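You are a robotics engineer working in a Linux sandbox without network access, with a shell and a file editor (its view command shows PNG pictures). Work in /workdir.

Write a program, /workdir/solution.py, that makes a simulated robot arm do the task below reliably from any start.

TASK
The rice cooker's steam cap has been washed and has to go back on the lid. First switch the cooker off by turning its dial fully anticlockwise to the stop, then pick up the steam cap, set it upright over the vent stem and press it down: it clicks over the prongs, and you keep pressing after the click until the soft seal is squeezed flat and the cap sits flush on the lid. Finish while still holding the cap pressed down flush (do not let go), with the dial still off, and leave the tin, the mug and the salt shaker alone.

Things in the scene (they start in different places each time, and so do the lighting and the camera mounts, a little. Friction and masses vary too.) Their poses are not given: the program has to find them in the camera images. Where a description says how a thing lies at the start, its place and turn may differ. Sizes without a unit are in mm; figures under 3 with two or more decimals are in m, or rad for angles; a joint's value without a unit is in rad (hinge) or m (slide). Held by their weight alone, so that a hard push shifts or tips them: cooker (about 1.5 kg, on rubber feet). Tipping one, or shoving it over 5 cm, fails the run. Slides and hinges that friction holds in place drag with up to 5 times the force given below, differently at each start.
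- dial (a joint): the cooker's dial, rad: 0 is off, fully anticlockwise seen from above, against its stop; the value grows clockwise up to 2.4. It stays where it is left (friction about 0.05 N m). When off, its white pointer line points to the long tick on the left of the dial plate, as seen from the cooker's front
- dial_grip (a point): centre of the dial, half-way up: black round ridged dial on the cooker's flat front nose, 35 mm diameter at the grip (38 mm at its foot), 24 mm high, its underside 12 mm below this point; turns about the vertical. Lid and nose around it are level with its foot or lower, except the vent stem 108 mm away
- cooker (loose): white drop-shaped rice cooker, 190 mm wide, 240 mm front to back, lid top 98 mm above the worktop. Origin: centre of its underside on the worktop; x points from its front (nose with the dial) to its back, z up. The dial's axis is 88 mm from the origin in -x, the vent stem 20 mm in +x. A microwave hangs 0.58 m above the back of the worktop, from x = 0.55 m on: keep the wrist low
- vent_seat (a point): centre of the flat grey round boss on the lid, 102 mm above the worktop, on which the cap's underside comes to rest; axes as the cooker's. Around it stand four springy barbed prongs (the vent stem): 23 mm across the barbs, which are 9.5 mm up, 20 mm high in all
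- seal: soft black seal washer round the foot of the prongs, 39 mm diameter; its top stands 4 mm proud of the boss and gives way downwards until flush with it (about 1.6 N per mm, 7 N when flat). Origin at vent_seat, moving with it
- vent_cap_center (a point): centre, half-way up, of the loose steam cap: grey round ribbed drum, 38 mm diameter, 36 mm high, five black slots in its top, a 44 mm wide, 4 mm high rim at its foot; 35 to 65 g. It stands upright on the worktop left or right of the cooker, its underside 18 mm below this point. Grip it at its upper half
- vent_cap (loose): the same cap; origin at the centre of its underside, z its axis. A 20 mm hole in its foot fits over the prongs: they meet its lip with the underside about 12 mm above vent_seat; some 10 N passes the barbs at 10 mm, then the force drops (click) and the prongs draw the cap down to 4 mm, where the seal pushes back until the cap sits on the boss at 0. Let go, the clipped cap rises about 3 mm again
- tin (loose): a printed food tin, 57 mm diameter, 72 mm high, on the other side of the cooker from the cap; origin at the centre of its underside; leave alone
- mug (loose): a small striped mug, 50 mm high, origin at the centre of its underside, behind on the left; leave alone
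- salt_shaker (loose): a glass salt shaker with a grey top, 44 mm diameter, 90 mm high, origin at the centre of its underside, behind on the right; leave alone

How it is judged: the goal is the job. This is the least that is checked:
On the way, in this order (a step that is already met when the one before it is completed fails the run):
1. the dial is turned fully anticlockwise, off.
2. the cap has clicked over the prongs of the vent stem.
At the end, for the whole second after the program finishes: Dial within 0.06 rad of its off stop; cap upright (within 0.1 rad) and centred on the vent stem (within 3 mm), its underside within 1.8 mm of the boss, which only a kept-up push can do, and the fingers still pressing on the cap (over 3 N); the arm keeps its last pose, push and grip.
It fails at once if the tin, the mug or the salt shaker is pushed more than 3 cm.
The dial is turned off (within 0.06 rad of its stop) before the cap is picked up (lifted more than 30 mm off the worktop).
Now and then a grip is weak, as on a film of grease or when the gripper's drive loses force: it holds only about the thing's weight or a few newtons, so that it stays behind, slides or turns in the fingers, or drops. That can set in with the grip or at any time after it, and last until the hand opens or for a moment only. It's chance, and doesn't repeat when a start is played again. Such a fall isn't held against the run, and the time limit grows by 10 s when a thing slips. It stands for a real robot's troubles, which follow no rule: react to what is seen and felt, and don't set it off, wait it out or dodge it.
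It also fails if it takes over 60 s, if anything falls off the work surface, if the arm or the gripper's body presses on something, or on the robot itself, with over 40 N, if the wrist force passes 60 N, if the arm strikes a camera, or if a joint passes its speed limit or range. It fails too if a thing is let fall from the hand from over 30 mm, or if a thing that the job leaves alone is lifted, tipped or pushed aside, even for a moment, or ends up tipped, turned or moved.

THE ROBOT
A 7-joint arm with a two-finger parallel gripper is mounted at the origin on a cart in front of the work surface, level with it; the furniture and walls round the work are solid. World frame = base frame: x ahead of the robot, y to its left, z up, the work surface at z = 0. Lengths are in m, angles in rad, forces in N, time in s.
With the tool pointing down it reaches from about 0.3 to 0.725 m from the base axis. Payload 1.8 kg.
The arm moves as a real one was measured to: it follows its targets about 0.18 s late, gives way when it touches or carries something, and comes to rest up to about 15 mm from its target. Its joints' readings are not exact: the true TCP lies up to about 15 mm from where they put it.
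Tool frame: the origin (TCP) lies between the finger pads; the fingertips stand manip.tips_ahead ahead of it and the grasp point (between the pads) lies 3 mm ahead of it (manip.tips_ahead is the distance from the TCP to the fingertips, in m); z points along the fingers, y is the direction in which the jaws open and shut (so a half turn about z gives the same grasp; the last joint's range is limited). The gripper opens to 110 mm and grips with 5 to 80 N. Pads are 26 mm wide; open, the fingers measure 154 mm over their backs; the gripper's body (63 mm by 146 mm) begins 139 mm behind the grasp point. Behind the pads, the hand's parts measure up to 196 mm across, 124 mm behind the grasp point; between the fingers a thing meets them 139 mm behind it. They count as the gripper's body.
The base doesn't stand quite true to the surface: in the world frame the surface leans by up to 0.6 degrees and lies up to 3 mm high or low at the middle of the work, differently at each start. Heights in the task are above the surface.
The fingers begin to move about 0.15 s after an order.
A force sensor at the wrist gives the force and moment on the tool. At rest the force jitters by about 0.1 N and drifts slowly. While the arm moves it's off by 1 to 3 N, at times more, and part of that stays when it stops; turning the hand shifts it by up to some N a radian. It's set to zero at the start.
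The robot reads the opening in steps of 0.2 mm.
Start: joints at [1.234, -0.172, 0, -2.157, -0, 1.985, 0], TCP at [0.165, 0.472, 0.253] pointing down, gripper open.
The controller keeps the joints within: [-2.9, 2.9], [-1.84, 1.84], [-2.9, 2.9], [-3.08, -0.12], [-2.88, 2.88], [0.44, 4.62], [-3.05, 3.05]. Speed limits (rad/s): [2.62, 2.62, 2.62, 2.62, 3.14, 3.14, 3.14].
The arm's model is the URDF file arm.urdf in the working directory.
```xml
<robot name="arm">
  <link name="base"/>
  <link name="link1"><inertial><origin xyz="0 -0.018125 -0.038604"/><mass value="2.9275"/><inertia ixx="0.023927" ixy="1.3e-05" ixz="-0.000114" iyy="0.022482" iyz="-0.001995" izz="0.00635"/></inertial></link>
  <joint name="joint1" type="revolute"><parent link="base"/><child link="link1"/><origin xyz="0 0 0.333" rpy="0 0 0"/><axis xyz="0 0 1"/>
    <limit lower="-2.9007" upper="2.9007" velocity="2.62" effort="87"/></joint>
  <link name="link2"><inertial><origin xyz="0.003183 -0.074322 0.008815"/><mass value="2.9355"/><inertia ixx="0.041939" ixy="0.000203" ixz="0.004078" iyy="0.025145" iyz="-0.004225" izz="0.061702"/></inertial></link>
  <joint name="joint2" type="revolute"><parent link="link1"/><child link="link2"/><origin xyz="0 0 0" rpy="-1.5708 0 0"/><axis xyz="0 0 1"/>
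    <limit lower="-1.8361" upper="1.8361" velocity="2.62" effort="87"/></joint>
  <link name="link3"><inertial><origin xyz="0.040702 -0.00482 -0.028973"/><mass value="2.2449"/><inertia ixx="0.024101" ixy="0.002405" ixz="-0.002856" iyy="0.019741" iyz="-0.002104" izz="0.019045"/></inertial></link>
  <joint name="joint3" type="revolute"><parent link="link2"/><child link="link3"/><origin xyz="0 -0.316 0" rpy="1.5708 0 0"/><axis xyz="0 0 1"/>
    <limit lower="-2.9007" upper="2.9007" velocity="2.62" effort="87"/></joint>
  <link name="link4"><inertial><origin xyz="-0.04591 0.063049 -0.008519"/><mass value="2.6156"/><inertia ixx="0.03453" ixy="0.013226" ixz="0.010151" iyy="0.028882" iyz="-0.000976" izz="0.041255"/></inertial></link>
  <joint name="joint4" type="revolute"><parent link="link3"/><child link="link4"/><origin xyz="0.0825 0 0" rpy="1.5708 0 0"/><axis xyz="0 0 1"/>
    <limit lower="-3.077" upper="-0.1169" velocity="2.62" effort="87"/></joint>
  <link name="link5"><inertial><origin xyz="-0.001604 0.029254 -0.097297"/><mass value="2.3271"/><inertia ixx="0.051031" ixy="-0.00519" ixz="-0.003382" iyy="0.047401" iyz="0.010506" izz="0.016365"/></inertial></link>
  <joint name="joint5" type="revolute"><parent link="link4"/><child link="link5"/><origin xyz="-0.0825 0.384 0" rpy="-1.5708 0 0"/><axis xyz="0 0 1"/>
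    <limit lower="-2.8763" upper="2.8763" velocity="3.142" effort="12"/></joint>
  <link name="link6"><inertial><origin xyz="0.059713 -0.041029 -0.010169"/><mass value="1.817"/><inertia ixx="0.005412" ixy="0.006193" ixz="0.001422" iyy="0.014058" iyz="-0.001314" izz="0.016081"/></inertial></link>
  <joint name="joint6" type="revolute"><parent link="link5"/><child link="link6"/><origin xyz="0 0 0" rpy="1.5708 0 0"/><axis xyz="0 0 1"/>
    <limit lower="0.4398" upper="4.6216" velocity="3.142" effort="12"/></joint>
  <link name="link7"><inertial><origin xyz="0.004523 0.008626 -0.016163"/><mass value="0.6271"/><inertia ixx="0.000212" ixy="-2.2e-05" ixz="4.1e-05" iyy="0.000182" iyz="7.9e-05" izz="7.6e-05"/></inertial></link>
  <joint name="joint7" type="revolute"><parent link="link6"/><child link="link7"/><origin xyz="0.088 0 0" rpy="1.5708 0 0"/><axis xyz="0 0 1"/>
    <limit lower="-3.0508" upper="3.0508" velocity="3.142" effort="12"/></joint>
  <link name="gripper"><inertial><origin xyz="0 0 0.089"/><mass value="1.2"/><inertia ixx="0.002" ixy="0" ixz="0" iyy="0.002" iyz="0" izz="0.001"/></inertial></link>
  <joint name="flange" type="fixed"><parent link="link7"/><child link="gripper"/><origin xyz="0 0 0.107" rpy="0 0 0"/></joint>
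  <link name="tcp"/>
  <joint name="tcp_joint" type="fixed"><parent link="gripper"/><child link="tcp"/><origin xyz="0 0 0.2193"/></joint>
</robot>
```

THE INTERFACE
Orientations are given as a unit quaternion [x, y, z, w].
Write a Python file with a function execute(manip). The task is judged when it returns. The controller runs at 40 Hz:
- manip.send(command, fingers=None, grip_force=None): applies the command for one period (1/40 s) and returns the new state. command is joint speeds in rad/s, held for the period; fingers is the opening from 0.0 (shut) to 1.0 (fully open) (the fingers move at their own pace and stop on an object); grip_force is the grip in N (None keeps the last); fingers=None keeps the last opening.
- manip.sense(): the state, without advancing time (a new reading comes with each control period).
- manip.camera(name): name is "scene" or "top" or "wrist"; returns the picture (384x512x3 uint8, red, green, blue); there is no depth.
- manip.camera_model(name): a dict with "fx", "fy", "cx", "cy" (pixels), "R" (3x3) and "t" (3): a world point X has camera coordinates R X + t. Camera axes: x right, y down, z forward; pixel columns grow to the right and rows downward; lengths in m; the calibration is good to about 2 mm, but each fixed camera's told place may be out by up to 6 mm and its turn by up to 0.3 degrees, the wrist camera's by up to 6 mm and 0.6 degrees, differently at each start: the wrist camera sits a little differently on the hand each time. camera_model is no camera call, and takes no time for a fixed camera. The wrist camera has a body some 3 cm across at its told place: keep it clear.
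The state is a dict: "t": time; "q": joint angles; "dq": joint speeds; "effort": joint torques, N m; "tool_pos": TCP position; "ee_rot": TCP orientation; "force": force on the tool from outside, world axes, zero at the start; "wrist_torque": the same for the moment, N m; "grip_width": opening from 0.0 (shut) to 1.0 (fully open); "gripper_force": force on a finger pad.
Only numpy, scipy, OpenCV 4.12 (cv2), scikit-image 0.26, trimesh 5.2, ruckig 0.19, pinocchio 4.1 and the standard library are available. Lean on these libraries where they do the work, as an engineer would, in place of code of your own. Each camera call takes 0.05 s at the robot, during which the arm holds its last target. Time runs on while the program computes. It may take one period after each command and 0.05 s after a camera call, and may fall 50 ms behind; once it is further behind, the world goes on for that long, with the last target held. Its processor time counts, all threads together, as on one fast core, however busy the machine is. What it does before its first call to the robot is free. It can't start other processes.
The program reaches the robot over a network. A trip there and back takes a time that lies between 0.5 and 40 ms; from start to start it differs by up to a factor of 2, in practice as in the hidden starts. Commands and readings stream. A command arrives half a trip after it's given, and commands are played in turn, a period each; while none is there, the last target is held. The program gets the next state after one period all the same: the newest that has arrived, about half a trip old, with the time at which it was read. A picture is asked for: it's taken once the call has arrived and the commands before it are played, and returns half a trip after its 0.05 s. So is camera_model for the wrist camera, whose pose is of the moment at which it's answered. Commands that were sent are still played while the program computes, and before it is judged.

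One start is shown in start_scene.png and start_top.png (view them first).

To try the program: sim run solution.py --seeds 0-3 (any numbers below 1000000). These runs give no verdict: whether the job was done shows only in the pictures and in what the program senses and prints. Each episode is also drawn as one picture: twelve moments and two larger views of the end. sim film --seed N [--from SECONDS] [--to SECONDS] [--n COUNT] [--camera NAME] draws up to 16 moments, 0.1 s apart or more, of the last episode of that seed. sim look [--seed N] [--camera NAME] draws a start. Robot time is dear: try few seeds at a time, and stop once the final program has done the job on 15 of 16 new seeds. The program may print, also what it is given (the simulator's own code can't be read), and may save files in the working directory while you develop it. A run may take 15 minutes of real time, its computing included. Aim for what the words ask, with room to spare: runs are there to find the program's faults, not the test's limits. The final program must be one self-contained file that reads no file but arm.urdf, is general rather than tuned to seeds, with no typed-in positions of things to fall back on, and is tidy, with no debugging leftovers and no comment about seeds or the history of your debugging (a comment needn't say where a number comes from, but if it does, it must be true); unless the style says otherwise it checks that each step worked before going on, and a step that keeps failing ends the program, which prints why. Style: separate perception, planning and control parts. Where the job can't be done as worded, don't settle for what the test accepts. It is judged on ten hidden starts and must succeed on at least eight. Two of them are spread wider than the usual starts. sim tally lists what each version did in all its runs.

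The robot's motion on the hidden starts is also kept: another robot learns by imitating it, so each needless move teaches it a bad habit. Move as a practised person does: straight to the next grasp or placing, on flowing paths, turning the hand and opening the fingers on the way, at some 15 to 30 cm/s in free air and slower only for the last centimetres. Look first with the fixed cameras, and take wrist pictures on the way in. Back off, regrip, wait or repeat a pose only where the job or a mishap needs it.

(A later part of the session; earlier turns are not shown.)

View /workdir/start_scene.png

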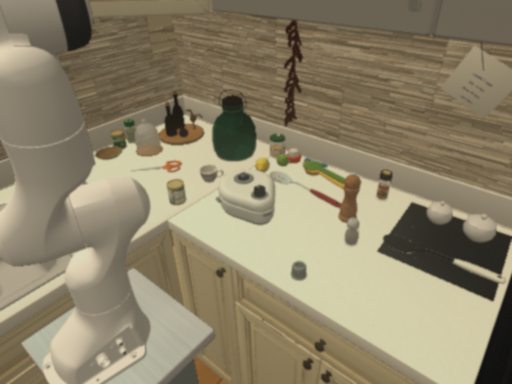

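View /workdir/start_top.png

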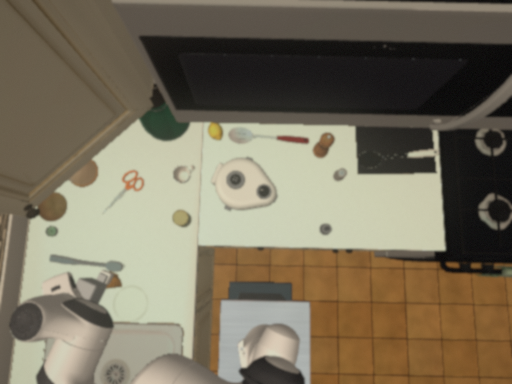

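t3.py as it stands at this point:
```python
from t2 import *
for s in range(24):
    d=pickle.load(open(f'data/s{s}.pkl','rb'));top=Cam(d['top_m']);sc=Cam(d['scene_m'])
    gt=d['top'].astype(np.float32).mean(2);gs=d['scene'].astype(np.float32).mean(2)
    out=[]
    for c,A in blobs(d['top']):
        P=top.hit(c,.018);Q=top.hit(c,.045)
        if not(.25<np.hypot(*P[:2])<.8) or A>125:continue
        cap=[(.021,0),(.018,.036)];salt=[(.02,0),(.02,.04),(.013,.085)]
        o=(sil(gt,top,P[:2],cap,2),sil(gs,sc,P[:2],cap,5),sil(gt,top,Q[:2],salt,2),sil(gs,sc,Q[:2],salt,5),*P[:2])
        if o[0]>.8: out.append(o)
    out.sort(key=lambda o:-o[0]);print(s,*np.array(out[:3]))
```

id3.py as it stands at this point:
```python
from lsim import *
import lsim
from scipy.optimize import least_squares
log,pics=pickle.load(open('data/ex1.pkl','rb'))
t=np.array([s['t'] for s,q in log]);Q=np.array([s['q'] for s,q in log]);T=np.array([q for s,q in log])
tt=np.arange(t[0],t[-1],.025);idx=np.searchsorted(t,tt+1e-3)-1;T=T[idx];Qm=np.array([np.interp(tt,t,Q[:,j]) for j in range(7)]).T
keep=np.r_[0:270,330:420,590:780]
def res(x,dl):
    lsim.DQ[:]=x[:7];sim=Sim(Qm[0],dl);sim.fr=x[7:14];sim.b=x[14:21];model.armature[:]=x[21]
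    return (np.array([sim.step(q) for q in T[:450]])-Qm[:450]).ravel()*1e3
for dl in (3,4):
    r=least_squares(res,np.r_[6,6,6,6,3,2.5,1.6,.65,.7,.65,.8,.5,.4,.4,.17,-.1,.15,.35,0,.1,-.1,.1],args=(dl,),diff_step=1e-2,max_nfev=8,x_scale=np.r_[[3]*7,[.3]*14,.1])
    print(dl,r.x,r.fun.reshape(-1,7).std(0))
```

```bash
cd /workdir; cat > solution.py <<'E'
"""Switch the rice cooker off, then press its steam cap over the vent stem.

Perception: the fixed cameras give the layout; the wrist camera, calibrated against the
            fingers, measures dial, vent and cap by fitting their outlines on the way in.
Planning:   the tool's path is a sum of overlapping smooth strokes, so moves flow into each
            other and every new measurement only adds a small correcting stroke.
Control:    a joint servo makes up for the arm's lag and friction and can add a push.
"""
from dataclasses import dataclass

import cv2
import numpy as np
import pinocchio as pin
import ruckig
from scipy.interpolate import CubicHermiteSpline
from scipy.spatial.transform import Rotation

cv2.setNumThreads(1)

UP = np.array([0.0, 0.0, 1.0])

# Hand
FULL_OPENING = 0.110
PAD_HALF_WIDTH = 0.013
FINGER_THICKNESS = 0.022
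TIPS_AHEAD = 0.022

# Things. A round shape is a list of (radius, height along its axis).
LID_HEIGHT = 0.098
SEAT_HEIGHT = 0.102
STEM_HEIGHT = 0.020
DIAL_HEIGHT = 0.024
DIAL_TO_VENT = 0.108
DIAL_DIAMETER = 0.035
CAP_HEIGHT = 0.036
CAP_DIAMETER = 0.038
CAP_RIM_RADIUS = 0.022
DIAL_SHAPE = [(0.0274, 0.0), (0.0170, DIAL_HEIGHT)]
BOSS_SHAPE = [(0.0330, 0.0)]
CAP_SHAPE = [(0.0219, 0.0), (0.0219, 0.004), (0.0182, 0.034)]


class StepFailed(Exception):
    """A step cannot be completed; the message says why."""


def wrap(angle):
    return (angle + np.pi) % (2 * np.pi) - np.pi


def bearing(vector):
    return np.arctan2(vector[1], vector[0])


def unit(vector):
    return vector / np.linalg.norm(vector)


def plane_basis(axis):
    """Two unit vectors (rows) across the axis: world x and y when it points up."""
    first = unit(np.cross([0, 1, 0] if abs(axis[1]) < 0.9 else [1, 0, 0], axis))
    return np.array([first, np.cross(axis, first)])


def unit_circle(count):
    angles = np.linspace(0, 2 * np.pi, count, endpoint=False)
    return np.column_stack([np.cos(angles), np.sin(angles)])


def disc_grid(radius, step):
    grid = np.mgrid[-radius:radius + step / 2:step, -radius:radius + step / 2:step].reshape(2, -1).T
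    return grid[np.linalg.norm(grid, axis=1) <= radius]


# ======================================================================================
# Perception
# ======================================================================================

RING = unit_circle(72)
FACE_GRID = disc_grid(0.0155, 0.0005)


@dataclass
class Body:
    """Pose of a round thing: the centre of its underside and its axis."""
    foot: np.ndarray
    axis: np.ndarray

    def at(self, height):
        return self.foot + height * self.axis

    def points(self, shape):
        ring = RING @ plane_basis(self.axis)
        return np.vstack([self.at(height) + radius * ring for radius, height in shape])

    def moved(self, frame):
        return Body(frame.act(self.foot), frame.rotation @ self.axis)


class View:
    """A picture, the pose of its camera, and a mask of the pixels that are blocked."""

    def __init__(self, image, model, pose=None):
        self.image = image
        self.grey = cv2.GaussianBlur(cv2.cvtColor(image, cv2.COLOR_RGB2GRAY).astype(np.float32), (0, 0), 0.7)
        self.blocked = np.zeros(self.grey.shape, np.uint8)
        self.focal = np.array([model["fx"], model["fy"]])
        self.centre = np.array([model["cx"], model["cy"]])
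        self.pose = camera_pose(model) if pose is None else pose

    def project(self, points):
        local = (points - self.pose.translation) @ self.pose.rotation
        return local[..., :2] / local[..., 2:] * self.focal + self.centre

    def on_plane(self, pixels, point, normal=UP):
        """Where the pixels' rays meet a plane."""
        flat = (pixels - self.centre) / self.focal
        rays = np.concatenate([flat, np.ones_like(flat[..., :1])], axis=-1) @ self.pose.rotation.T
        eye = self.pose.translation
        return eye + rays * ((point - eye) @ normal / (rays @ normal))[..., None]

    def sample(self, pixels, layer=None, outside=0):
        maps = np.float32(pixels).reshape(-1, pixels.shape[-2], 2)
        values = cv2.remap(self.grey if layer is None else layer, maps, None, cv2.INTER_LINEAR,
                           borderValue=outside)
        return values.reshape(pixels.shape[:-1])

    def block(self, points, margin=3):
        hull = cv2.convexHull(np.int32(np.round(self.project(points))))
        cv2.fillConvexPoly(self.blocked, hull, 255)
        cv2.polylines(self.blocked, [hull], True, 255, 2 * margin)

    def edge_offsets(self, pixels, normals, reach):
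        """Distance along each normal to the sharpest dark-to-light step, and whether there is one."""
        steps = np.arange(-reach - 1, reach + 1.1, 0.5)
        lines = pixels[:, None] + normals[:, None] * steps[:, None]
        values = self.sample(lines)
        slopes = values[:, 2:] - values[:, :-2]
        rows = np.arange(len(pixels))
        best = slopes[:, 1:-1].argmax(axis=1) + 1
        before, peak, after = (slopes[rows, best + shift] for shift in (-1, 0, 1))
        fine = 0.5 * (before - after) / np.minimum(before - 2 * peak + after, -1e-6)
        clear = self.sample(lines, self.blocked, outside=255)[rows, best + 1] == 0
        sharp = (peak > 0.07 * values[rows, best + 1] + 1) & (abs(fine) <= 0.5)
        return steps[best + 1] + 0.5 * np.clip(fine, -0.5, 0.5), clear & sharp


def camera_pose(model):
    return pin.SE3(np.array(model["R"]), np.array(model["t"])).inverse()


def fit_edges(view, outline, spread, reaches):
    """Robust Gauss-Newton fit of outline(x) -> (pixels, outward normals) to the picture's edges.

    x starts at zero, with prior standard deviations `spread`. Returns x and the share of the
    outline that lies on an edge.
    """
    spread = np.asarray(spread)
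    x = np.zeros(len(spread))
    for reach in reaches:
        pixels, normals = outline(x)
        offsets, found = view.edge_offsets(pixels, normals, reach)
        jacobian = np.column_stack([np.sum((outline(x + step)[0] - pixels) * normals, axis=1) * 100
                                    for step in np.diag(spread / 100)])
        change = np.zeros(len(x))
        for tolerance in np.geomspace(reach, 0.4, 6):
            weights = 10 * found / (1 + ((offsets - jacobian @ change) / tolerance) ** 2) ** 2
            weighted = jacobian.T * weights
            change = np.linalg.solve(weighted @ jacobian + np.eye(len(x)), weighted @ offsets - x / spread)
        x = x + change * spread
    return x, np.mean(found & (abs(offsets - jacobian @ change) < 0.7))


def match_silhouette(view, shape, body, search):
    """Slide the body's dark silhouette up to `search` pixels: best correlation and the body there."""
    pixels = view.project(body.points(shape))
    low = np.floor(pixels.min(axis=0)).astype(int) - 4
    size = np.ceil(pixels.max(axis=0)).astype(int) + 5 - low
    template = np.zeros(size[::-1], np.uint8)
    cv2.fillConvexPoly(template, cv2.convexHull(np.int32((pixels - low) * 16)), 255, cv2.LINE_AA, 4)
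    template = cv2.GaussianBlur(np.float32(template), (0, 0), 1.0)
    window = np.mgrid[0:size[1] + 2 * search, 0:size[0] + 2 * search][::-1].transpose(1, 2, 0) + low - search
    patch = view.sample(window)
    hidden = view.sample(window, view.blocked, outside=255) > 0
    if hidden.mean() > 0.7:
        return 0.0, body
    patch[hidden] = np.percentile(patch[~hidden], 70)
    _, score, _, corner = cv2.minMaxLoc(cv2.matchTemplate(-patch, template, cv2.TM_CCOEFF_NORMED))
    foot = view.on_plane(view.project(body.foot) + corner - search, body.foot)
    return score, Body(foot, body.axis)


def fit_body(view, shape, guess, spread=0.01, lean=1e-4, reaches=(6, 3, 2)):
    """Refine a round body's pose on its outline; returns it and the share of the outline seen."""
    across = plane_basis(guess.axis)

    def body(x):
        return Body(guess.foot + x[:3], unit(guess.axis + x[3:] @ across))

    def outline(x):
        pixels = view.project(body(x).points(shape))
        return pixels[(RING @ pixels.T).argmax(axis=1)], RING

    x, support = fit_edges(view, outline, [spread] * 3 + [lean] * 2, reaches)
    return body(x), support


def locate_upright(view, shape, foot, search):
    """Foot of an upright round thing within `search` pixels of the guess, or None if not seen."""
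    body = Body(foot, UP)
    if search:
        _, body = match_silhouette(view, shape, body, search)
    body, support = fit_body(view, shape, body)
    return body.foot if support > 0.35 and abs(body.foot[2] - foot[2]) < 0.03 else None


def slot_centre(view, cap):
    """Centre of the pattern of black slots in the cap's top, or None if it isn't there."""
    centre, grid = cap.at(CAP_HEIGHT), FACE_GRID @ plane_basis(cap.axis)
    for _ in range(3):
        values = view.sample(view.project(centre + grid))
        darkness = np.clip(0.85 - values / max(np.percentile(values, 70), 1.0), 0, 0.3)
        if not 0.1 < np.mean(darkness > 0.05) < 0.55:
            return None
        centre = centre + darkness @ grid / darkness.sum()
    return centre


def locate_held_cap(view, guess):
    """Pose of the cap in the fingers from its outline and its slots, or None if it isn't there."""
    _, cap = match_silhouette(view, CAP_SHAPE, guess, 12)
    cap, support = fit_body(view, CAP_SHAPE, cap, spread=0.005, lean=0.02)
    top = slot_centre(view, cap)
    if top is None or support < 0.35:
        return None
    cap, support = fit_body(view, CAP_SHAPE, Body(cap.foot, unit(top - cap.foot)), spread=0.005, reaches=(2,))
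    return cap if support > 0.35 else None


def dial_angle(view, dial, heading):
    """Clockwise angle of the white pointer from off, or None; `heading` points from dial to vent."""
    points = dial + DIAL_HEIGHT * UP + FACE_GRID @ plane_basis(UP)
    values = view.sample(view.project(points))
    ground = np.median(values)
    weights = np.clip((values - ground) / max(values.max() - ground, 1.0) - 0.4, 0, None)
    if values.max() < 1.5 * ground or np.count_nonzero(weights) < 20:
        return None
    spreads, directions = np.linalg.eigh(np.cov(FACE_GRID.T, aweights=weights))
    if spreads[1] < 8 * spreads[0]:
        return None
    pointer = directions[:, 1] * np.sign(directions[:, 1] @ (weights @ FACE_GRID))
    return wrap(heading + np.pi / 2 - bearing(pointer) - 1.2) + 1.2


def finger_points(opening, side):
    """Corners of one finger in the tool frame."""
    return np.array([[x, side * (opening / 2 + y), z]
                     for x in (-PAD_HALF_WIDTH, PAD_HALF_WIDTH)
                     for y, z in ((0, TIPS_AHEAD), (0.003, TIPS_AHEAD), (0.016, -0.02), (0.03, -0.1), (0, -0.1))])


def calibrate_mount(image, model, told, opening):
    """The wrist camera's pose in the tool frame, fitted to the fingers' tip and rear edges."""
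    view = View(np.dstack([image[..., 2]] * 3), model, told)
    points, along, inward = [], [], []
    for side in (-1, 1):
        tip = [[x, side * opening / 2, TIPS_AHEAD] for x in np.linspace(-0.011, 0.011, 24)]
        rear = [[-PAD_HALF_WIDTH, side * opening / 2, z] for z in np.linspace(0.019, -0.05, 36)]
        points += tip + rear
        along += [[0.001, 0, 0]] * len(tip) + [[0, 0, 0.001]] * len(rear)
        inward += [-side] * (len(tip) + len(rear))
    points = np.array(points)
    tangents = view.project(points + along) - view.project(points)
    normals = tangents[:, ::-1] * [1, -1] / np.linalg.norm(tangents, axis=1, keepdims=True)
    normals *= (np.sign(normals[:, 0]) * inward)[:, None]

    def mount(x):
        return pin.SE3(pin.exp3(x[3:]) @ told.rotation, told.translation + x[:3])

    def outline(x):
        view.pose = mount(x)
        return view.project(points), normals

    x, support = fit_edges(view, outline, [0.004] * 3 + [0.004] * 3, (16, 8, 3, 2))
    if support < 0.5:
        raise StepFailed("the wrist camera does not show the fingers where they should be")
    return mount(x)


def relative_brightness(view):
    """Brightness over that of the surroundings: low on small things on the pale worktop or lid."""
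    return view.grey / np.maximum(cv2.morphologyEx(view.grey, cv2.MORPH_CLOSE, np.ones((25, 25), np.uint8)), 1)


def dark_spots(top):
    """Pixel centres and areas of the small dark spots within the arm's reach."""
    _, _, stats, centres = cv2.connectedComponentsWithStats(np.uint8(relative_brightness(top) < 0.72))
    places = top.on_plane(centres, 0.05 * UP)
    areas = stats[:, cv2.CC_STAT_AREA]
    keep = (areas > 40) & (areas < 400) & (places[:, 0] > 0.25) & (np.linalg.norm(places[:, :2], axis=1) < 0.78)
    return centres[keep], areas[keep]


def find_cooker(top):
    """Dial foot and vent seat: two dark discs the right distance apart, the dial's the smaller."""
    centres, areas = dark_spots(top)

    def matches(shape, foot_height, seen_height):
        feet = top.on_plane(centres, seen_height * UP) + (foot_height - seen_height) * UP
        return feet, [match_silhouette(top, shape, Body(foot, UP), 1)[0] for foot in feet]

    dials, dial_scores = matches([(0.024, 0.0), (0.017, DIAL_HEIGHT)], LID_HEIGHT, LID_HEIGHT + 0.008)
    vents, vent_scores = matches([(0.030, 0.0)], SEAT_HEIGHT, SEAT_HEIGHT + 0.002)
    pairs = [(dial_scores[i] + vent_scores[j] - 20 * abs(np.linalg.norm(dials[i] - vents[j]) - DIAL_TO_VENT), i, j)
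             for i in range(len(areas)) for j in range(len(areas)) if 90 < areas[i] < areas[j]]
    if not pairs or max(pairs)[0] < 1.5:
        raise StepFailed("the cooker's dial and vent are not in the top picture")
    _, i, j = max(pairs)
    return dials[i], vents[j]


def find_caps(top, scene, dial, vent):
    """Places on the worktop that look like the standing cap, likeliest first."""
    found = []
    for centre in dark_spots(top)[0]:
        foot = top.on_plane(centre, CAP_HEIGHT / 2 * UP) * [1, 1, 0]
        if np.linalg.norm((foot - vent)[:2]) < 0.1 or np.linalg.norm((foot - dial)[:2]) < 0.045:
            continue
        above = match_silhouette(top, CAP_SHAPE, Body(foot, UP), 2)[0]
        aside = match_silhouette(scene, CAP_SHAPE, Body(foot, UP), 5)[0]
        if above > 0.85:
            found.append((above + 0.2 * max(aside - 0.88, 0), foot))  # the arm may hide it from the side
    if not found:
        raise StepFailed("the steam cap is not in the top picture")
    return [foot for _, foot in sorted(found, key=lambda item: -item[0])]


def find_clutter(top):
    """Points (x, y) on everything that stands on the worktop."""
    mask = cv2.morphologyEx(np.uint8(relative_brightness(top) < 0.85), cv2.MORPH_OPEN, np.ones((2, 2), np.uint8))
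    pixels = 2.0 * np.argwhere(mask[::2, ::2])[:, ::-1]
    return top.on_plane(pixels, 0.03 * UP)[:, :2]


# ======================================================================================
# Planning
# ======================================================================================

X, Y, Z, YAW, PITCH = range(5)  # a tool pose: TCP, heading of the tool's x, lean about the jaw axis
XY, XYZ = [X, Y], [X, Y, Z]

FREE_SPEED = 0.30
CRUISE_HEIGHT = 0.165  # TCP: the fingertips clear the cooker, the wrist stays under the microwave
COOKER_TOP = 0.123
CLUTTER_TOP = 0.10
WRIST_TURN_LIMIT = 2.3


def tool_frame(pose):
    rotation = pin.rpy.rpyToMatrix(np.pi, pose[PITCH], pose[YAW])
    return pin.SE3(rotation, np.array(pose[:3]))


class Stroke:
    """A jerk-limited rest-to-rest displacement of the tool pose."""
    LEVER = np.array([1, 1, 1, 0.17, 0.3])  # m per rad, to pace turns

    def __init__(self, change, start, speed=FREE_SPEED, duration=0.0):
        self.change, self.start = change, start
        self.length = max(np.linalg.norm(change * self.LEVER), 1e-6)
        limits = ruckig.InputParameter(1)
        limits.target_position = [self.length]
        limits.max_velocity, limits.max_acceleration, limits.max_jerk = [speed], [0.9], [4.0]
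        self.profile = ruckig.Trajectory(1)
        ruckig.Ruckig(1).calculate(limits, self.profile)
        self.duration = max(self.profile.duration, duration)

    @property
    def end(self):
        return self.start + self.duration

    def at(self, time):
        share = min(max((time - self.start) / self.duration, 0.0), 1.0)
        return self.change * (self.profile.at_time(share * self.profile.duration)[0][0] / self.length)


class Path:
    """The tool pose over time: a base pose plus overlapping strokes."""

    def __init__(self, pose):
        self.base, self.strokes = np.array(pose, float), []

    def at(self, time):
        return self.base + sum(stroke.at(time) for stroke in self.strokes)

    @property
    def goal(self):
        return self.base + sum(stroke.change for stroke in self.strokes)

    @property
    def end(self):
        return max((stroke.end for stroke in self.strokes), default=0.0)

    def add(self, axes, goal, start, **pace):
        change = np.zeros(5)
        change[axes] = goal - self.goal[axes]
        self.strokes.append(Stroke(change, start, **pace))
        return self.strokes[-1]

    def forget(self, time):
        """Fold the strokes that were over by then into the base pose."""
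        self.base = self.base + sum(stroke.change for stroke in self.strokes if stroke.end < time)
        self.strokes = [stroke for stroke in self.strokes if stroke.end >= time]


class Obstacles:
    """Points (x, y, top) of the cooker and of the clutter around the cap."""

    def __init__(self, clutter, cap, dial, vent):
        distance = np.linalg.norm(clutter - cap[:2], axis=1)
        clutter = clutter[(distance > 0.036) & (distance < 0.25)]
        clutter = clutter[np.linalg.norm(clutter - vent[:2], axis=1) > 0.11]
        self.clutter = clutter[np.linalg.norm(clutter - dial[:2], axis=1) > 0.05]
        ring = unit_circle(36)
        cooker = [vent[:2] + share * (dial - vent)[:2] + (0.105 - 0.066 * share) * ring for share in (0, 0.33, 0.66, 1)]
        knobs = [place[:2] + 0.02 * ring[::3] for place in (dial, vent)]
        groups = [(self.clutter, CLUTTER_TOP), (np.vstack(cooker), SEAT_HEIGHT), (np.vstack(knobs), COOKER_TOP)]
        self.points = np.vstack([np.column_stack([xy, np.full(len(xy), top)]) for xy, top in groups])

    @staticmethod
    def box_gaps(points, pose, half_size):
        """Horizontal distances from points to a rectangle centred on the tool."""
        cos, sin = np.cos(pose[YAW]), np.sin(pose[YAW])
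        local = (points[:, :2] - pose[:2]) @ np.array([[cos, -sin], [sin, cos]])
        return np.linalg.norm(np.maximum(abs(local) - half_size, 0), axis=1)

    def finger_gap(self, pose, opening, below=TIPS_AHEAD):
        """Room round the upright fingers and whatever hangs `below` the TCP."""
        beside = self.box_gaps(self.points, pose, [CAP_RIM_RADIUS, opening / 2 + FINGER_THICKNESS])
        return np.hypot(beside, np.maximum(pose[Z] - below - self.points[:, 2], 0) * 2).min()

    def body_gap(self, pose):
        """Room round the gripper's body, should any of the clutter be tall."""
        return self.box_gaps(self.clutter, pose, [0.032, 0.098]).min(initial=1.0)


def choose_grasp_yaw(obstacles, cap, opening, yaw_now):
    """The jaw heading nearest the present one that leaves room round the hand."""
    def cost(yaw):
        pose = np.array([cap[X], cap[Y], 0.0, yaw, 0.0])
        return (abs(yaw - yaw_now) + 150 * max(0.035 - obstacles.finger_gap(pose, opening), 0)
                + 20 * max(0.03 - obstacles.body_gap(pose), 0))

    middle = bearing(cap)
    yaws = middle + np.linspace(-WRIST_TURN_LIMIT, WRIST_TURN_LIMIT, 47)
    return min([*yaws, np.clip(yaw_now, yaws[0], yaws[-1])], key=cost)


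def delay_until_clear(path, stroke, latest, gap):
    """Put the stroke off, at most until `latest`, until the hand passes everything with room."""
    wanted = min(0.025, 0.9 * gap(path.at(stroke.start)), 0.9 * gap(path.goal))
    while stroke.start < latest:
        if all(gap(path.at(time)) >= wanted for time in np.arange(stroke.start, stroke.end, 0.08)):
            return
        stroke.start += 0.1


# ======================================================================================
# Control
# ======================================================================================

PERIOD = 0.025


class Kinematics:
    """The arm's model. Joint 3 stays at zero, which keeps the elbow up."""
    MOVING = [0, 1, 3, 4, 5, 6]

    def __init__(self):
        self.model = pin.buildModelFromUrdf("arm.urdf")
        self.model.armature[:] = 0.05
        self.data = self.model.createData()
        self.tcp, self.flange = self.model.getFrameId("tcp"), self.model.getFrameId("gripper")

    def frame(self, q):
        pin.framesForwardKinematics(self.model, self.data, q)
        return self.data.oMf[self.tcp].copy()

    def jacobian(self, q, frame):
        return pin.computeFrameJacobian(self.model, self.data, q, frame, pin.LOCAL_WORLD_ALIGNED)

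    def inertia(self, q):
        upper = np.triu(pin.crba(self.model, self.data, q))
        return upper + np.triu(upper, 1).T

    def solve(self, pose, seed, rounds=3):
        goal, q = tool_frame(pose), seed.copy()
        for _ in range(rounds):
            frame = self.frame(q)
            error = np.concatenate([goal.translation - frame.translation, pin.log3(goal.rotation @ frame.rotation.T)])
            jacobian = self.jacobian(q, self.tcp)[:, self.MOVING]
            q[self.MOVING] += np.linalg.solve(jacobian.T @ jacobian + 1e-5 * np.eye(6), jacobian.T @ error)
        return q


class Arm:
    """Follows a Path, works the fingers and takes wrist pictures."""
    # The arm follows its target like springs and dampers, at the joints and at the flange.
    JOINT_STIFFNESS = np.diag([40.0, 30, 50, 25, 35, 25, 10])
    JOINT_DAMPING = np.diag([6.5, 7, 6, 6.5, 3, 3, 1.7])
    FLANGE_STIFFNESS = np.array([400.0] * 3 + [15] * 3)
    FLANGE_DAMPING = np.array([37.0] * 3 + [2] * 3)
    FRICTION = np.array([0.45, 0.7, 0.5, 0.7, 0.4, 0.33, 0.35])
    DELAY = 0.10
    GAIN, INTEGRAL_GAIN = 0.8, 2.5
    MAX_COMMAND = 2.2
    MAX_FORCE = 45.0

    def __init__(self, manip, kinematics):
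        self.manip, self.kinematics = manip, kinematics
        self.lens = manip.camera_model("wrist")
        image = manip.camera("wrist")
        self.state = manip.sense()
        self.clock = self.state["t"]
        told = self.frame.inverse() * camera_pose(self.lens)
        self.mount = calibrate_mount(image, self.lens, told, self.opening)
        self.target = np.array(self.state["q"])
        self.reference = self.target * [1, 1, 0, 1, 1, 1, 1]
        self.path = Path([*self.position, bearing(self.frame.rotation[:, 0]), 0.0])
        self.trim = np.zeros(7)
        self.touching = False  # in contact, position errors are not integrated
        self.push = np.zeros(3)
        self.fingers = self.grip_force = None

    @property
    def frame(self):
        return self.kinematics.frame(np.array(self.state["q"]))

    @property
    def position(self):
        return np.array(self.state["tool_pos"])

    @property
    def force(self):
        return np.array(self.state["force"])

    @property
    def twist(self):
        """Moment on the tool about the vertical."""
        return self.state["wrist_torque"][2]

    @property
    def opening(self):
        return self.state["grip_width"] * FULL_OPENING

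    @property
    def soon(self):
        """The earliest time at which a new stroke can begin smoothly."""
        return self.clock + self.DELAY + PERIOD

    def move(self, axes, goal, start=0.0, **pace):
        return self.path.add(axes, goal, max(start, self.soon), **pace)

    def halt(self):
        """Drop the rest of the path and stay where the tool is."""
        pose = self.path.at(self.state["t"])
        pose[XYZ] = self.position
        pose[YAW] += wrap(bearing(self.frame.rotation[:, 1]) + np.pi / 2 - pose[YAW])
        self.path = Path(pose)

    def set_fingers(self, opening, force=None):
        self.fingers, self.grip_force = opening / FULL_OPENING, force

    def feedforward(self):
        """The joint target at which the arm's springs drive it along the path and give the push."""
        model, span = self.kinematics, 2 * PERIOD
        before, q, after = (model.solve(self.path.at(self.clock + self.DELAY + shift), self.reference)
                            for shift in (-span, 0.0, span))
        speed, acceleration = (after - before) / (2 * span), (before - 2 * q + after) / span ** 2
        flange = model.jacobian(q, model.flange)
        torque = (model.inertia(q) @ acceleration + self.FRICTION * np.tanh(speed / 0.02)
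                  + (self.JOINT_DAMPING + flange.T * self.FLANGE_DAMPING @ flange) @ speed
                  + model.jacobian(q, model.tcp)[:3].T @ self.push)
        return q + np.linalg.solve(self.JOINT_STIFFNESS + flange.T * self.FLANGE_STIFFNESS @ flange, torque)

    def step(self):
        self.path.forget(self.state["t"] - 0.1)
        self.reference = self.kinematics.solve(self.path.at(self.state["t"]), self.reference)
        error = self.reference - self.state["q"]
        if not self.touching:
            self.trim = np.clip(self.trim + self.INTEGRAL_GAIN * PERIOD * np.clip(error, -0.005, 0.005), -0.04, 0.04)
        command = (self.feedforward() + self.GAIN * error + self.trim - self.target) / PERIOD
        command /= max(abs(command).max() / self.MAX_COMMAND, 1.0)
        self.target = self.target + command * PERIOD
        self.state = self.manip.send(command, fingers=self.fingers, grip_force=self.grip_force)
        self.clock = max(self.clock + PERIOD, self.state["t"])
        if np.linalg.norm(self.force) > self.MAX_FORCE:
            raise StepFailed("the hand has run into something")

    def run(self, until, stop=lambda: False):
        """Follow the path until a time; True if `stop` ended it sooner."""
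        while self.clock < until:
            if stop():
                return True
            self.step()
        return False

    def look(self):
        """A wrist picture with the fingers masked, and the tool frame at the moment it was taken."""
        before = self.state
        image = self.manip.camera("wrist")
        self.state = after = self.manip.sense()
        self.clock = max(self.clock, after["t"])
        q = np.array(after["q"])
        if after["t"] > before["t"]:
            motion = CubicHermiteSpline([before["t"], after["t"]], [before["q"], q], [before["dq"], after["dq"]])
            q = motion(max(after["t"] - 0.05, before["t"]))
        tool = self.kinematics.frame(q)
        view = View(image, self.lens, tool * self.mount)
        for side in (-1, 1):
            view.block(finger_points(self.opening, side) @ tool.rotation.T + tool.translation)
        return view, tool


# ======================================================================================
# The job
# ======================================================================================

APPROACH_OPENING = 0.066
DIAL_GRIP_FORCE = 25.0
CAP_GRIP_FORCE = 45.0
DIAL_GRIP_HEIGHT = 0.005 + TIPS_AHEAD  # TCP above the dial's foot
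CAP_GRIP_HEIGHT = 0.008 + TIPS_AHEAD  # TCP above the cap's underside
DIAL_OFF = 0.04
STOP_MOMENT = 0.15
PRESS_FORCE = 19.0
TRIES = 4


class Job:
    def __init__(self, manip):
        kinematics = Kinematics()
        top, scene = (View(manip.camera(name), manip.camera_model(name)) for name in ("top", "scene"))
        self.dial, self.vent = find_cooker(top)
        self.cap_places = find_caps(top, scene, self.dial, self.vent)
        self.clutter = find_clutter(top)
        self.arm = Arm(manip, kinematics)
        self.heading = bearing(self.vent - self.dial)
        self.offset = np.zeros(3)  # from the fixed cameras' frame to that of the joint readings
        self.surveyed = self.dial, self.vent
        self.held = None  # the cap's pose in the tool frame

    def run(self):
        self.switch_off()
        self.pick_cap(self.cap_places[0] + self.offset)
        self.carry_cap()
        self.press_cap()

    def distance_to(self, point):
        return np.linalg.norm((self.arm.position - point)[:2])

    def obstacles(self, cap):
        return Obstacles(self.clutter + self.offset[:2], cap, self.dial, self.vent)

    # ---- the dial

    def look_at_cooker(self, search):
        """Update the dial's and the vent's places; returns the dial's angle if it can be read."""
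        view, _ = self.arm.look()
        dial = locate_upright(view, DIAL_SHAPE, self.dial, search)
        if dial is None:
            return None
        self.vent, self.dial = self.vent + dial - self.dial, dial
        self.offset = dial - self.surveyed[0]
        vent = locate_upright(view, BOSS_SHAPE, self.vent, 0)
        if vent is not None:
            self.vent, self.heading = vent, bearing(vent - dial)
        return dial_angle(view, dial, self.heading)

    def reach_dial(self):
        """Fly in and lower the open fingers round the dial; returns its angle."""
        arm = self.arm
        arm.set_fingers(APPROACH_OPENING)
        travel = arm.move(XY, self.dial[:2])
        arm.move([YAW], bearing(self.dial) - 0.3, duration=0.8 * travel.duration)
        in_front = np.clip((0.49 - arm.position[X]) / max(travel.change[X], 0.01), 0.3, 0.85)
        arm.move([Z], CRUISE_HEIGHT + 0.004, duration=in_front * travel.duration)
        arm.run(travel.end, lambda: self.distance_to(self.dial) < 0.14)
        seen = self.look_at_cooker(45) is not None
        if seen:
            arm.move(XYZ, self.dial + (DIAL_HEIGHT + TIPS_AHEAD + 0.014) * UP, duration=0.5)
        arm.run(travel.end - 0.2)
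        for _ in range(TRIES):
            angle = self.look_at_cooker(12 if seen else 45)
            if angle is not None:
                break
            arm.run(arm.clock + 0.2)
        else:
            raise StepFailed("the dial and its pointer are not in the wrist picture")
        self.lower_onto(self.dial + DIAL_GRIP_HEIGHT * UP)
        return angle

    def lower_onto(self, grasp):
        """Line up with the grasp and go down to it, up to the moment to order the fingers shut."""
        arm = self.arm
        error = np.linalg.norm((arm.path.goal[:3] - grasp)[:2])
        align = arm.move(XY, grasp[:2])
        descent = arm.move([Z], grasp[Z], start=align.end - 0.15 if error > 0.008 else 0.0, speed=0.12)
        arm.run(descent.end - 0.2)

    def close_on(self, width, force):
        """Shut the fingers; True if they stop on something of about this width."""
        arm = self.arm
        arm.set_fingers(0.0, force)
        arm.run(arm.clock + 0.25)
        arm.run(arm.clock + 1.2, lambda: arm.opening < width - 0.008
                or arm.opening < width + 0.003 and arm.state["gripper_force"] > 0.6 * force)
        return abs(arm.opening - width) < 0.007

    def turn_to_stop(self, angle):
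        """Turn briskly to just short of off, then creep on; True if the stop was felt."""
        arm = self.arm
        arm.touching = True
        start = arm.path.goal[YAW]
        room = arm.reference[6] + 2.95
        sweep = arm.move([YAW], start + min(max(angle - 0.25, 0.0), room - 0.4), speed=0.27)
        creep = arm.move([YAW], arm.path.goal[YAW] + 0.4, start=sweep.end - 0.3, speed=0.05)
        moments, rest = [], arm.twist

        def at_stop():
            moments.append(rest - arm.twist)
            drag = np.median(moments[-20:-4]) if len(moments) > 12 else 0.25
            near = arm.path.at(arm.clock)[YAW] > start + angle - 0.12
            return moments[-1] > (drag + STOP_MOMENT if near else 0.7)

        felt = arm.run(creep.end, at_stop)
        arm.halt()
        arm.touching = False
        return felt

    def switch_off(self):
        arm = self.arm
        angle = self.reach_dial()
        for _ in range(TRIES):
            if not self.close_on(DIAL_DIAMETER, DIAL_GRIP_FORCE):
                raise StepFailed("the fingers did not shut on the dial")
            felt = self.turn_to_stop(angle)
            arm.set_fingers(APPROACH_OPENING)
            arm.step()
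            angle = self.look_at_cooker(0)
            if angle is None:
                raise StepFailed("the dial's pointer cannot be seen after turning")
            if angle < (1.5 if felt else 0.5) * DIAL_OFF:
                arm.run(arm.clock + 0.5, lambda: arm.opening > DIAL_DIAMETER + 0.001)
                return
            arm.run(arm.clock + 0.8, lambda: arm.opening > DIAL_DIAMETER + 0.015)
            yaw = min(arm.path.goal[YAW], bearing(self.dial) + WRIST_TURN_LIMIT - angle)
            arm.run(arm.move(XYZ + [YAW], [*(self.dial + DIAL_GRIP_HEIGHT * UP), yaw]).end)
        raise StepFailed("the dial will not turn to off")

    # ---- the cap

    def look_at_cap(self, guess, search):
        view, _ = self.arm.look()
        foot = locate_upright(view, CAP_SHAPE, guess, search)
        return foot if foot is not None and slot_centre(view, Body(foot, UP)) is not None else None

    def pick_cap(self, cap):
        arm = self.arm
        obstacles = self.obstacles(cap)
        hover = CAP_HEIGHT + TIPS_AHEAD + 0.018
        rise = arm.move([Z], self.dial[Z] - LID_HEIGHT + CRUISE_HEIGHT)
        yaw = choose_grasp_yaw(obstacles, cap, APPROACH_OPENING, arm.path.goal[YAW])
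        travel = arm.move(XY + [YAW], [*cap[:2], yaw], start=rise.end - 0.3)
        descent = arm.move([Z], cap[Z] + hover, start=max(travel.end - 0.9, rise.end), speed=0.2)
        delay_until_clear(arm.path, descent, travel.end, lambda pose: obstacles.finger_gap(pose, APPROACH_OPENING))
        arm.run(travel.end, lambda: self.distance_to(cap) < 0.06)
        seen = self.look_at_cap(cap, 30)
        if seen is not None:
            cap = seen
            arm.move(XYZ, cap + hover * UP, duration=0.4)
        arm.run(max(travel.end - 0.1, descent.end - 0.3))
        cap = self.look_at_cap(cap, 30)
        if cap is None:
            raise StepFailed("no cap")
        self.lower_onto(cap + CAP_GRIP_HEIGHT * UP)
        if not self.close_on(CAP_DIAMETER, CAP_GRIP_FORCE):
            raise StepFailed("missed cap")
        self.held = Body(cap, UP).moved(arm.frame.inverse())
        self.held.foot[Y] = 0.0

    def above_seat(self, height):
        """TCP position that puts the held cap's underside this far above the seat."""
        return self.vent + height * UP - tool_frame(self.arm.path.goal).rotation @ self.held.foot

    def check_held(self):
        view, tool = self.arm.look()
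        cap = locate_held_cap(view, self.held.moved(tool))
        if cap is None:
            raise StepFailed("cap lost")
        self.held = cap.moved(tool.inverse())

    def look_at_vent(self, search):
        view, tool = self.arm.look()
        view.block(self.held.moved(tool).points(CAP_SHAPE))
        vent = locate_upright(view, BOSS_SHAPE, self.vent, search)
        if vent is not None:
            self.vent = vent
        return vent is not None

    def carry_cap(self):
        arm = self.arm
        obstacles = self.obstacles(arm.position)
        hover = STEM_HEIGHT + 0.012
        rise = arm.move([Z], self.above_seat(hover)[Z], speed=0.25)
        travel = arm.move(XY, self.above_seat(hover)[:2], start=rise.start + 0.2)
        delay_until_clear(arm.path, travel, rise.end,
                          lambda pose: obstacles.finger_gap(pose, CAP_DIAMETER, CAP_GRIP_HEIGHT))
        arm.run(rise.start + 0.25)
        self.check_held()
        arm.run(travel.end, lambda: self.distance_to(self.vent) < 0.07)
        self.look_at_vent(20)
        arm.move(XYZ, self.above_seat(hover), duration=0.4)
        arm.run(arm.path.end - 0.1)
        if not self.look_at_vent(0):
            raise StepFailed("no vent")

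    def press_cap(self):
        arm = self.arm
        seated = self.above_seat(0.0)
        align = arm.move(XY, seated[:2])
        descent = arm.move([Z], seated[Z], start=align.start + 0.1, speed=0.035)
        arm.run(descent.start + 0.15)
        rest = arm.force
        arm.run(descent.end, lambda: (arm.force - rest)[Z] > 2.5)
        arm.path = Path([*seated, *arm.path.goal[3:]])
        arm.touching = True
        push = 4.0
        for _ in range(80):
            felt = (arm.force - rest)[Z]
            push = np.clip(push + PERIOD * np.clip(3 * (PRESS_FORCE - felt), -20, 20), 0, PRESS_FORCE + 8)
            arm.push = -push * UP
            arm.path.base[Z] = arm.position[Z]
            arm.step()
        print("height", arm.position[Z] - seated[Z], felt)
        self.look_at_vent(0)


def execute(manip):
    try:
        Job(manip).run()
    except StepFailed as reason:
        print(f"Stopped: {reason}.")
E
cat > mk.py <<'E'
import sys
src=open('solution.py').read()
extra=open(sys.argv[1]).read() if len(sys.argv)>1 else ''
open('dev.py','w').write(src+open('rec.py').read()+extra)
E
cat > rec.py <<'E'

import pickle, time, traceback
np.set_printoptions(precision=1,suppress=True,linewidth=200)
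REC=dict(log=[],pics=[],ev=[],looks=[]);CUR={}
class Proxy:
    def __init__(s,m): s.m=m;s.tips_ahead=m.tips_ahead
    def send(s,c,fingers=None,grip_force=None):
        st=s.m.send(c,fingers=fingers,grip_force=grip_force);a=CUR['job'].arm
        REC['log'].append((st,np.array(c),a.path.at(st['t']),a.push.copy()));return st
    def sense(s): return s.m.sense()
    def camera(s,n):
        b=s.m.sense();im=s.m.camera(n);REC['pics'].append((n,im,b,s.m.sense()));return im
    def camera_model(s,n):
        r=s.m.camera_model(n);REC[n]=r;return r
def fmt(r):
    if isinstance(r,Body): return f'{r.foot*1e3} ax {r.axis*57.3}'
    if isinstance(r,np.ndarray): return str(r*1e3)
    if isinstance(r,tuple): return ' '.join(map(fmt,r))
    if isinstance(r,float): return '%.3f'%r
    return str(r)
def now(): return REC['log'][-1][0]['t'] if REC['log'] else 0
def trace(owner,name):
    f=owner[name] if isinstance(owner,dict) else getattr(owner,name)
    def g(*a,**k):
        t=now()
        try: r=f(*a,**k)
        except Exception as e: REC['ev'].append('%.2f-%.2f %s RAISED %r'%(t,now(),name,e));raise
        REC['ev'].append('%.2f-%.2f %s %s'%(t,now(),name,fmt(r))+(' held '+fmt(CUR['job'].held) if name in('check_held','pick_cap') and CUR['job'].held else ''));return r
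    if isinstance(owner,dict): owner[name]=g
    else: setattr(owner,name,g)
for n in ('fit_body','dial_angle','slot_centre','choose_grasp_yaw','find_cooker'): trace(globals(),n)
for n in [k for k,v in vars(Job).items() if callable(v) and k[0]!='_' and k not in('distance_to','obstacles','above_seat','run','cap_height')]: trace(Job,n)
_look=Arm.look
def look(s):
    v,tool=_look(s);REC['looks'].append((len(REC['pics'])-1,v.pose.homogeneous,tool.homogeneous,s.opening));return v,tool
Arm.look=look
def execute(manip):
    try:
        j=Job.__new__(Job);CUR['job']=j;j.__init__(Proxy(manip));REC['mount']=j.arm.mount.homogeneous;j.run();print('DONE')
    except StepFailed as e: print('STOPPED',e)
    except Exception: traceback.print_exc();print(traceback.format_exc())
    k="%05d"%(abs(REC["top"]["t"][0])*1e6%1e5)
    REC['final']=manip.camera('wrist');REC['final_scene']=manip.camera('scene');REC['final_s']=manip.sense()
    print('KEY',k,'t %.1f'%now(),'force',REC['final_s']['force'])
    pickle.dump(REC,open(f'/workdir/data/run_{k}.pkl','wb'))
E
cat > t4.py <<'E'
from solution import *
import pickle,time
np.set_printoptions(precision=3,suppress=True,linewidth=200)
for s in range(24):
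    d=pickle.load(open(f'data/s{s}.pkl','rb'));t=time.process_time();top=View(d['top'],d['top_m']);sc=View(d['scene'],d['scene_m'])
    D,V=find_cooker(top);C=find_caps(top,sc,D,V);cl=find_clutter(top);t1=time.process_time();o=Obstacles(cl,C[0],D,V);y=choose_grasp_yaw(o,C[0],.066,1.)
    print(s,D,V,'%.4f'%np.linalg.norm(D-V),C[0],len(C),'%.3f %.3f'%(t1-t,time.process_time()-t1),len(o.points),'yaw %.2f gap %.3f %.3f'%(y,o.finger_gap(np.r_[C[0],y,0],.066),o.body_gap(np.r_[C[0],y,0])))
log,pics=pickle.load(open('data/ex1.pkl','rb'))
K=Kinematics();im,m,s=pics[0];told=K.frame(s['q']).inverse()*camera_pose(m);t=time.process_time();M=calibrate_mount(im,m,told,.11);print(time.process_time()-t,(M.translation-told.translation)*1e3,pin.log3(M.rotation@told.rotation.T)*57.3)
L=[]
for im,m,s in pics[1:]:
    T=K.frame(s['q']);v=View(im,m,T*M)
    for side in(-1,1):v.block(finger_points(s['grip_width']*.11,side)@T.rotation.T+T.translation)
    t=time.process_time();D=locate_upright(v,DIAL_SHAPE,np.array([.473,-.048,.098]),45);t=time.process_time()-t;V=locate_upright(v,BOSS_SHAPE,np.array([.53,.042,.102]),45);C=locate_upright(v,CAP_SHAPE,np.array([.584,-.169,0]),45)
    print('%.3f'%t,*[x*1e3 if x is not None else x for x in(D,V,C)],D is not None and V is not None and (np.linalg.norm((D-V)[:2]),dial_angle(v,D,bearing(V-D))),C is not None and (slot_centre(v,Body(C,UP))-C)*1e3)
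    im=im.copy();im[v.blocked>0,2]+=80;L.append(im)
cv2.imwrite('w.png',np.hstack([L[0],L[-1]])[...,::-1])
E
python t4.py
```

View /workdir/w.png

```text
0 [ 0.476 -0.049  0.098] [0.534 0.042 0.102] 0.1085 [ 0.584 -0.169  0.   ] 2 0.091 0.012 510 yaw 1.22 gap 0.035 0.000
1 [0.588 0.006 0.098] [0.588 0.113 0.102] 0.1072 [ 0.469 -0.4    0.   ] 2 0.080 0.013 743 yaw 1.00 gap 0.084 0.044
2 [ 0.433 -0.091  0.098] [0.486 0.003 0.102] 0.1077 [ 0.547 -0.311  0.   ] 2 0.060 0.013 783 yaw 0.08 gap 0.040 0.030
3 [ 0.497 -0.145  0.098] [ 0.519 -0.04   0.102] 0.1079 [ 0.471 -0.287  0.   ] 2 0.072 0.011 511 yaw 1.00 gap 0.056 0.036
4 [ 0.55  -0.035  0.098] [0.603 0.057 0.102] 0.1065 [ 0.483 -0.199  0.   ] 2 0.059 0.010 391 yaw 1.00 gap 0.075 0.032
5 [ 0.455 -0.035  0.098] [0.497 0.064 0.102] 0.1071 [0.36  0.394 0.   ] 2 0.065 0.011 539 yaw 1.00 gap 0.090 0.046
6 [0.461 0.021 0.098] [0.496 0.122 0.102] 0.1073 [0.402 0.402 0.   ] 2 0.063 0.010 451 yaw 1.00 gap 0.102 0.076
7 [ 0.448 -0.007  0.098] [0.493 0.091 0.102] 0.1073 [ 0.474 -0.22   0.   ] 2 0.064 0.010 379 yaw 1.00 gap 0.064 0.021
8 [ 0.554 -0.11   0.098] [ 0.564 -0.003  0.102] 0.1072 [0.476 0.323 0.   ] 2 0.061 0.010 390 yaw 0.50 gap 0.045 0.032
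9 [ 0.483 -0.032  0.098] [0.494 0.075 0.102] 0.1075 [0.53  0.346 0.   ] 2 0.063 0.010 385 yaw 0.68 gap 0.058 0.033
10 [ 0.495 -0.187  0.098] [ 0.545 -0.091  0.102] 0.1075 [ 0.4   -0.251  0.   ] 2 0.058 0.009 298 yaw 0.44 gap 0.037 0.027
11 [ 0.413 -0.06   0.098] [0.47  0.031 0.102] 0.1081 [0.359 0.403 0.   ] 2 0.071 0.012 585 yaw 1.00 gap 0.088 0.044
12 [0.432 0.008 0.098] [0.48  0.104 0.102] 0.1074 [ 0.525 -0.195  0.   ] 2 0.066 0.010 458 yaw 1.00 gap 0.075 0.032
13 [0.477 0.003 0.098] [0.52  0.101 0.102] 0.1072 [ 0.524 -0.164  0.   ] 2 0.053 0.010 379 yaw 1.00 gap 0.074 0.030
14 [ 0.597 -0.023  0.098] [0.602 0.084 0.102] 0.1073 [0.384 0.405 0.   ] 2 0.059 0.011 499 yaw 1.00 gap 0.106 0.063
15 [ 0.536 -0.109  0.098] [ 0.592 -0.017  0.102] 0.1078 [0.406 0.33  0.   ] 1 0.058 0.010 390 yaw 1.00 gap 0.109 0.099
16 [ 0.466 -0.184  0.098] [ 0.503 -0.082  0.102] 0.1079 [ 0.482 -0.32   0.   ] 2 0.053 0.012 590 yaw 1.00 gap 0.051 0.030
17 [ 0.484 -0.12   0.098] [ 0.521 -0.02   0.102] 0.1075 [0.469 0.307 0.   ] 1 0.073 0.010 383 yaw 1.00 gap 0.087 0.045
18 [0.482 0.024 0.098] [0.535 0.117 0.102] 0.1074 [0.468 0.328 0.   ] 2 0.069 0.010 401 yaw 1.00 gap 0.061 0.074
19 [0.435 0.01  0.098] [0.49  0.103 0.102] 0.1080 [0.438 0.436 0.   ] 2 0.047 0.010 382 yaw 1.00 gap 0.065 0.050
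20 [ 0.477 -0.034  0.098] [0.503 0.07  0.102] 0.1072 [0.401 0.376 0.   ] 2 0.054 0.009 325 yaw 1.00 gap 0.119 0.085
21 [ 0.52  -0.115  0.098] [ 0.572 -0.021  0.102] 0.1070 [0.5   0.327 0.   ] 2 0.061 0.009 333 yaw 0.68 gap 0.059 0.034
22 [ 0.474 -0.098  0.098] [0.492 0.008 0.102] 0.1078 [0.537 0.338 0.   ] 2 0.063 0.010 406 yaw 1.00 gap 0.055 0.012
23 [ 0.548 -0.014  0.098] [0.6   0.08  0.102] 0.1082 [ 0.504 -0.263  0.   ] 2 0.071 0.012 510 yaw 0.72 gap 0.038 0.026
0.01932585100000006 [ 4.047 -3.218  4.149] [-0.399  0.044  0.199]
0.015 [476.924 -59.512 104.622] [531.45   33.118 108.012] [ 592.373 -180.991   -0.446] (np.float64(0.10748631138607914), np.float64(0.619887936337493)) [ 0.065 -0.311 36.   ]
0.014 [477.305 -56.963 104.115] [531.411  35.094 107.96 ] [ 593.466 -176.712    0.722] (np.float64(0.1067795164425088), np.float64(0.6094282271470124)) [ 0.182 -0.083 36.   ]
Traceback (most recent call last):
  File "/workdir/t4.py", line 15, in <module>
    print('%.3f'%t,*[x*1e3 if x is not None else x for x in(D,V,C)],D is not None and V is not None and (np.linalg.norm((D-V)[:2]),dial_angle(v,D,bearing(V-D))),C is not None and (slot_centre(v,Body(C,UP))-C)*1e3)
                                                                                                                                                                                    ~~~~~~~~~~~~~~~~~~~~~~~~~^~
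TypeError: unsupported operand type(s) for -: 'NoneType' and 'float'
```

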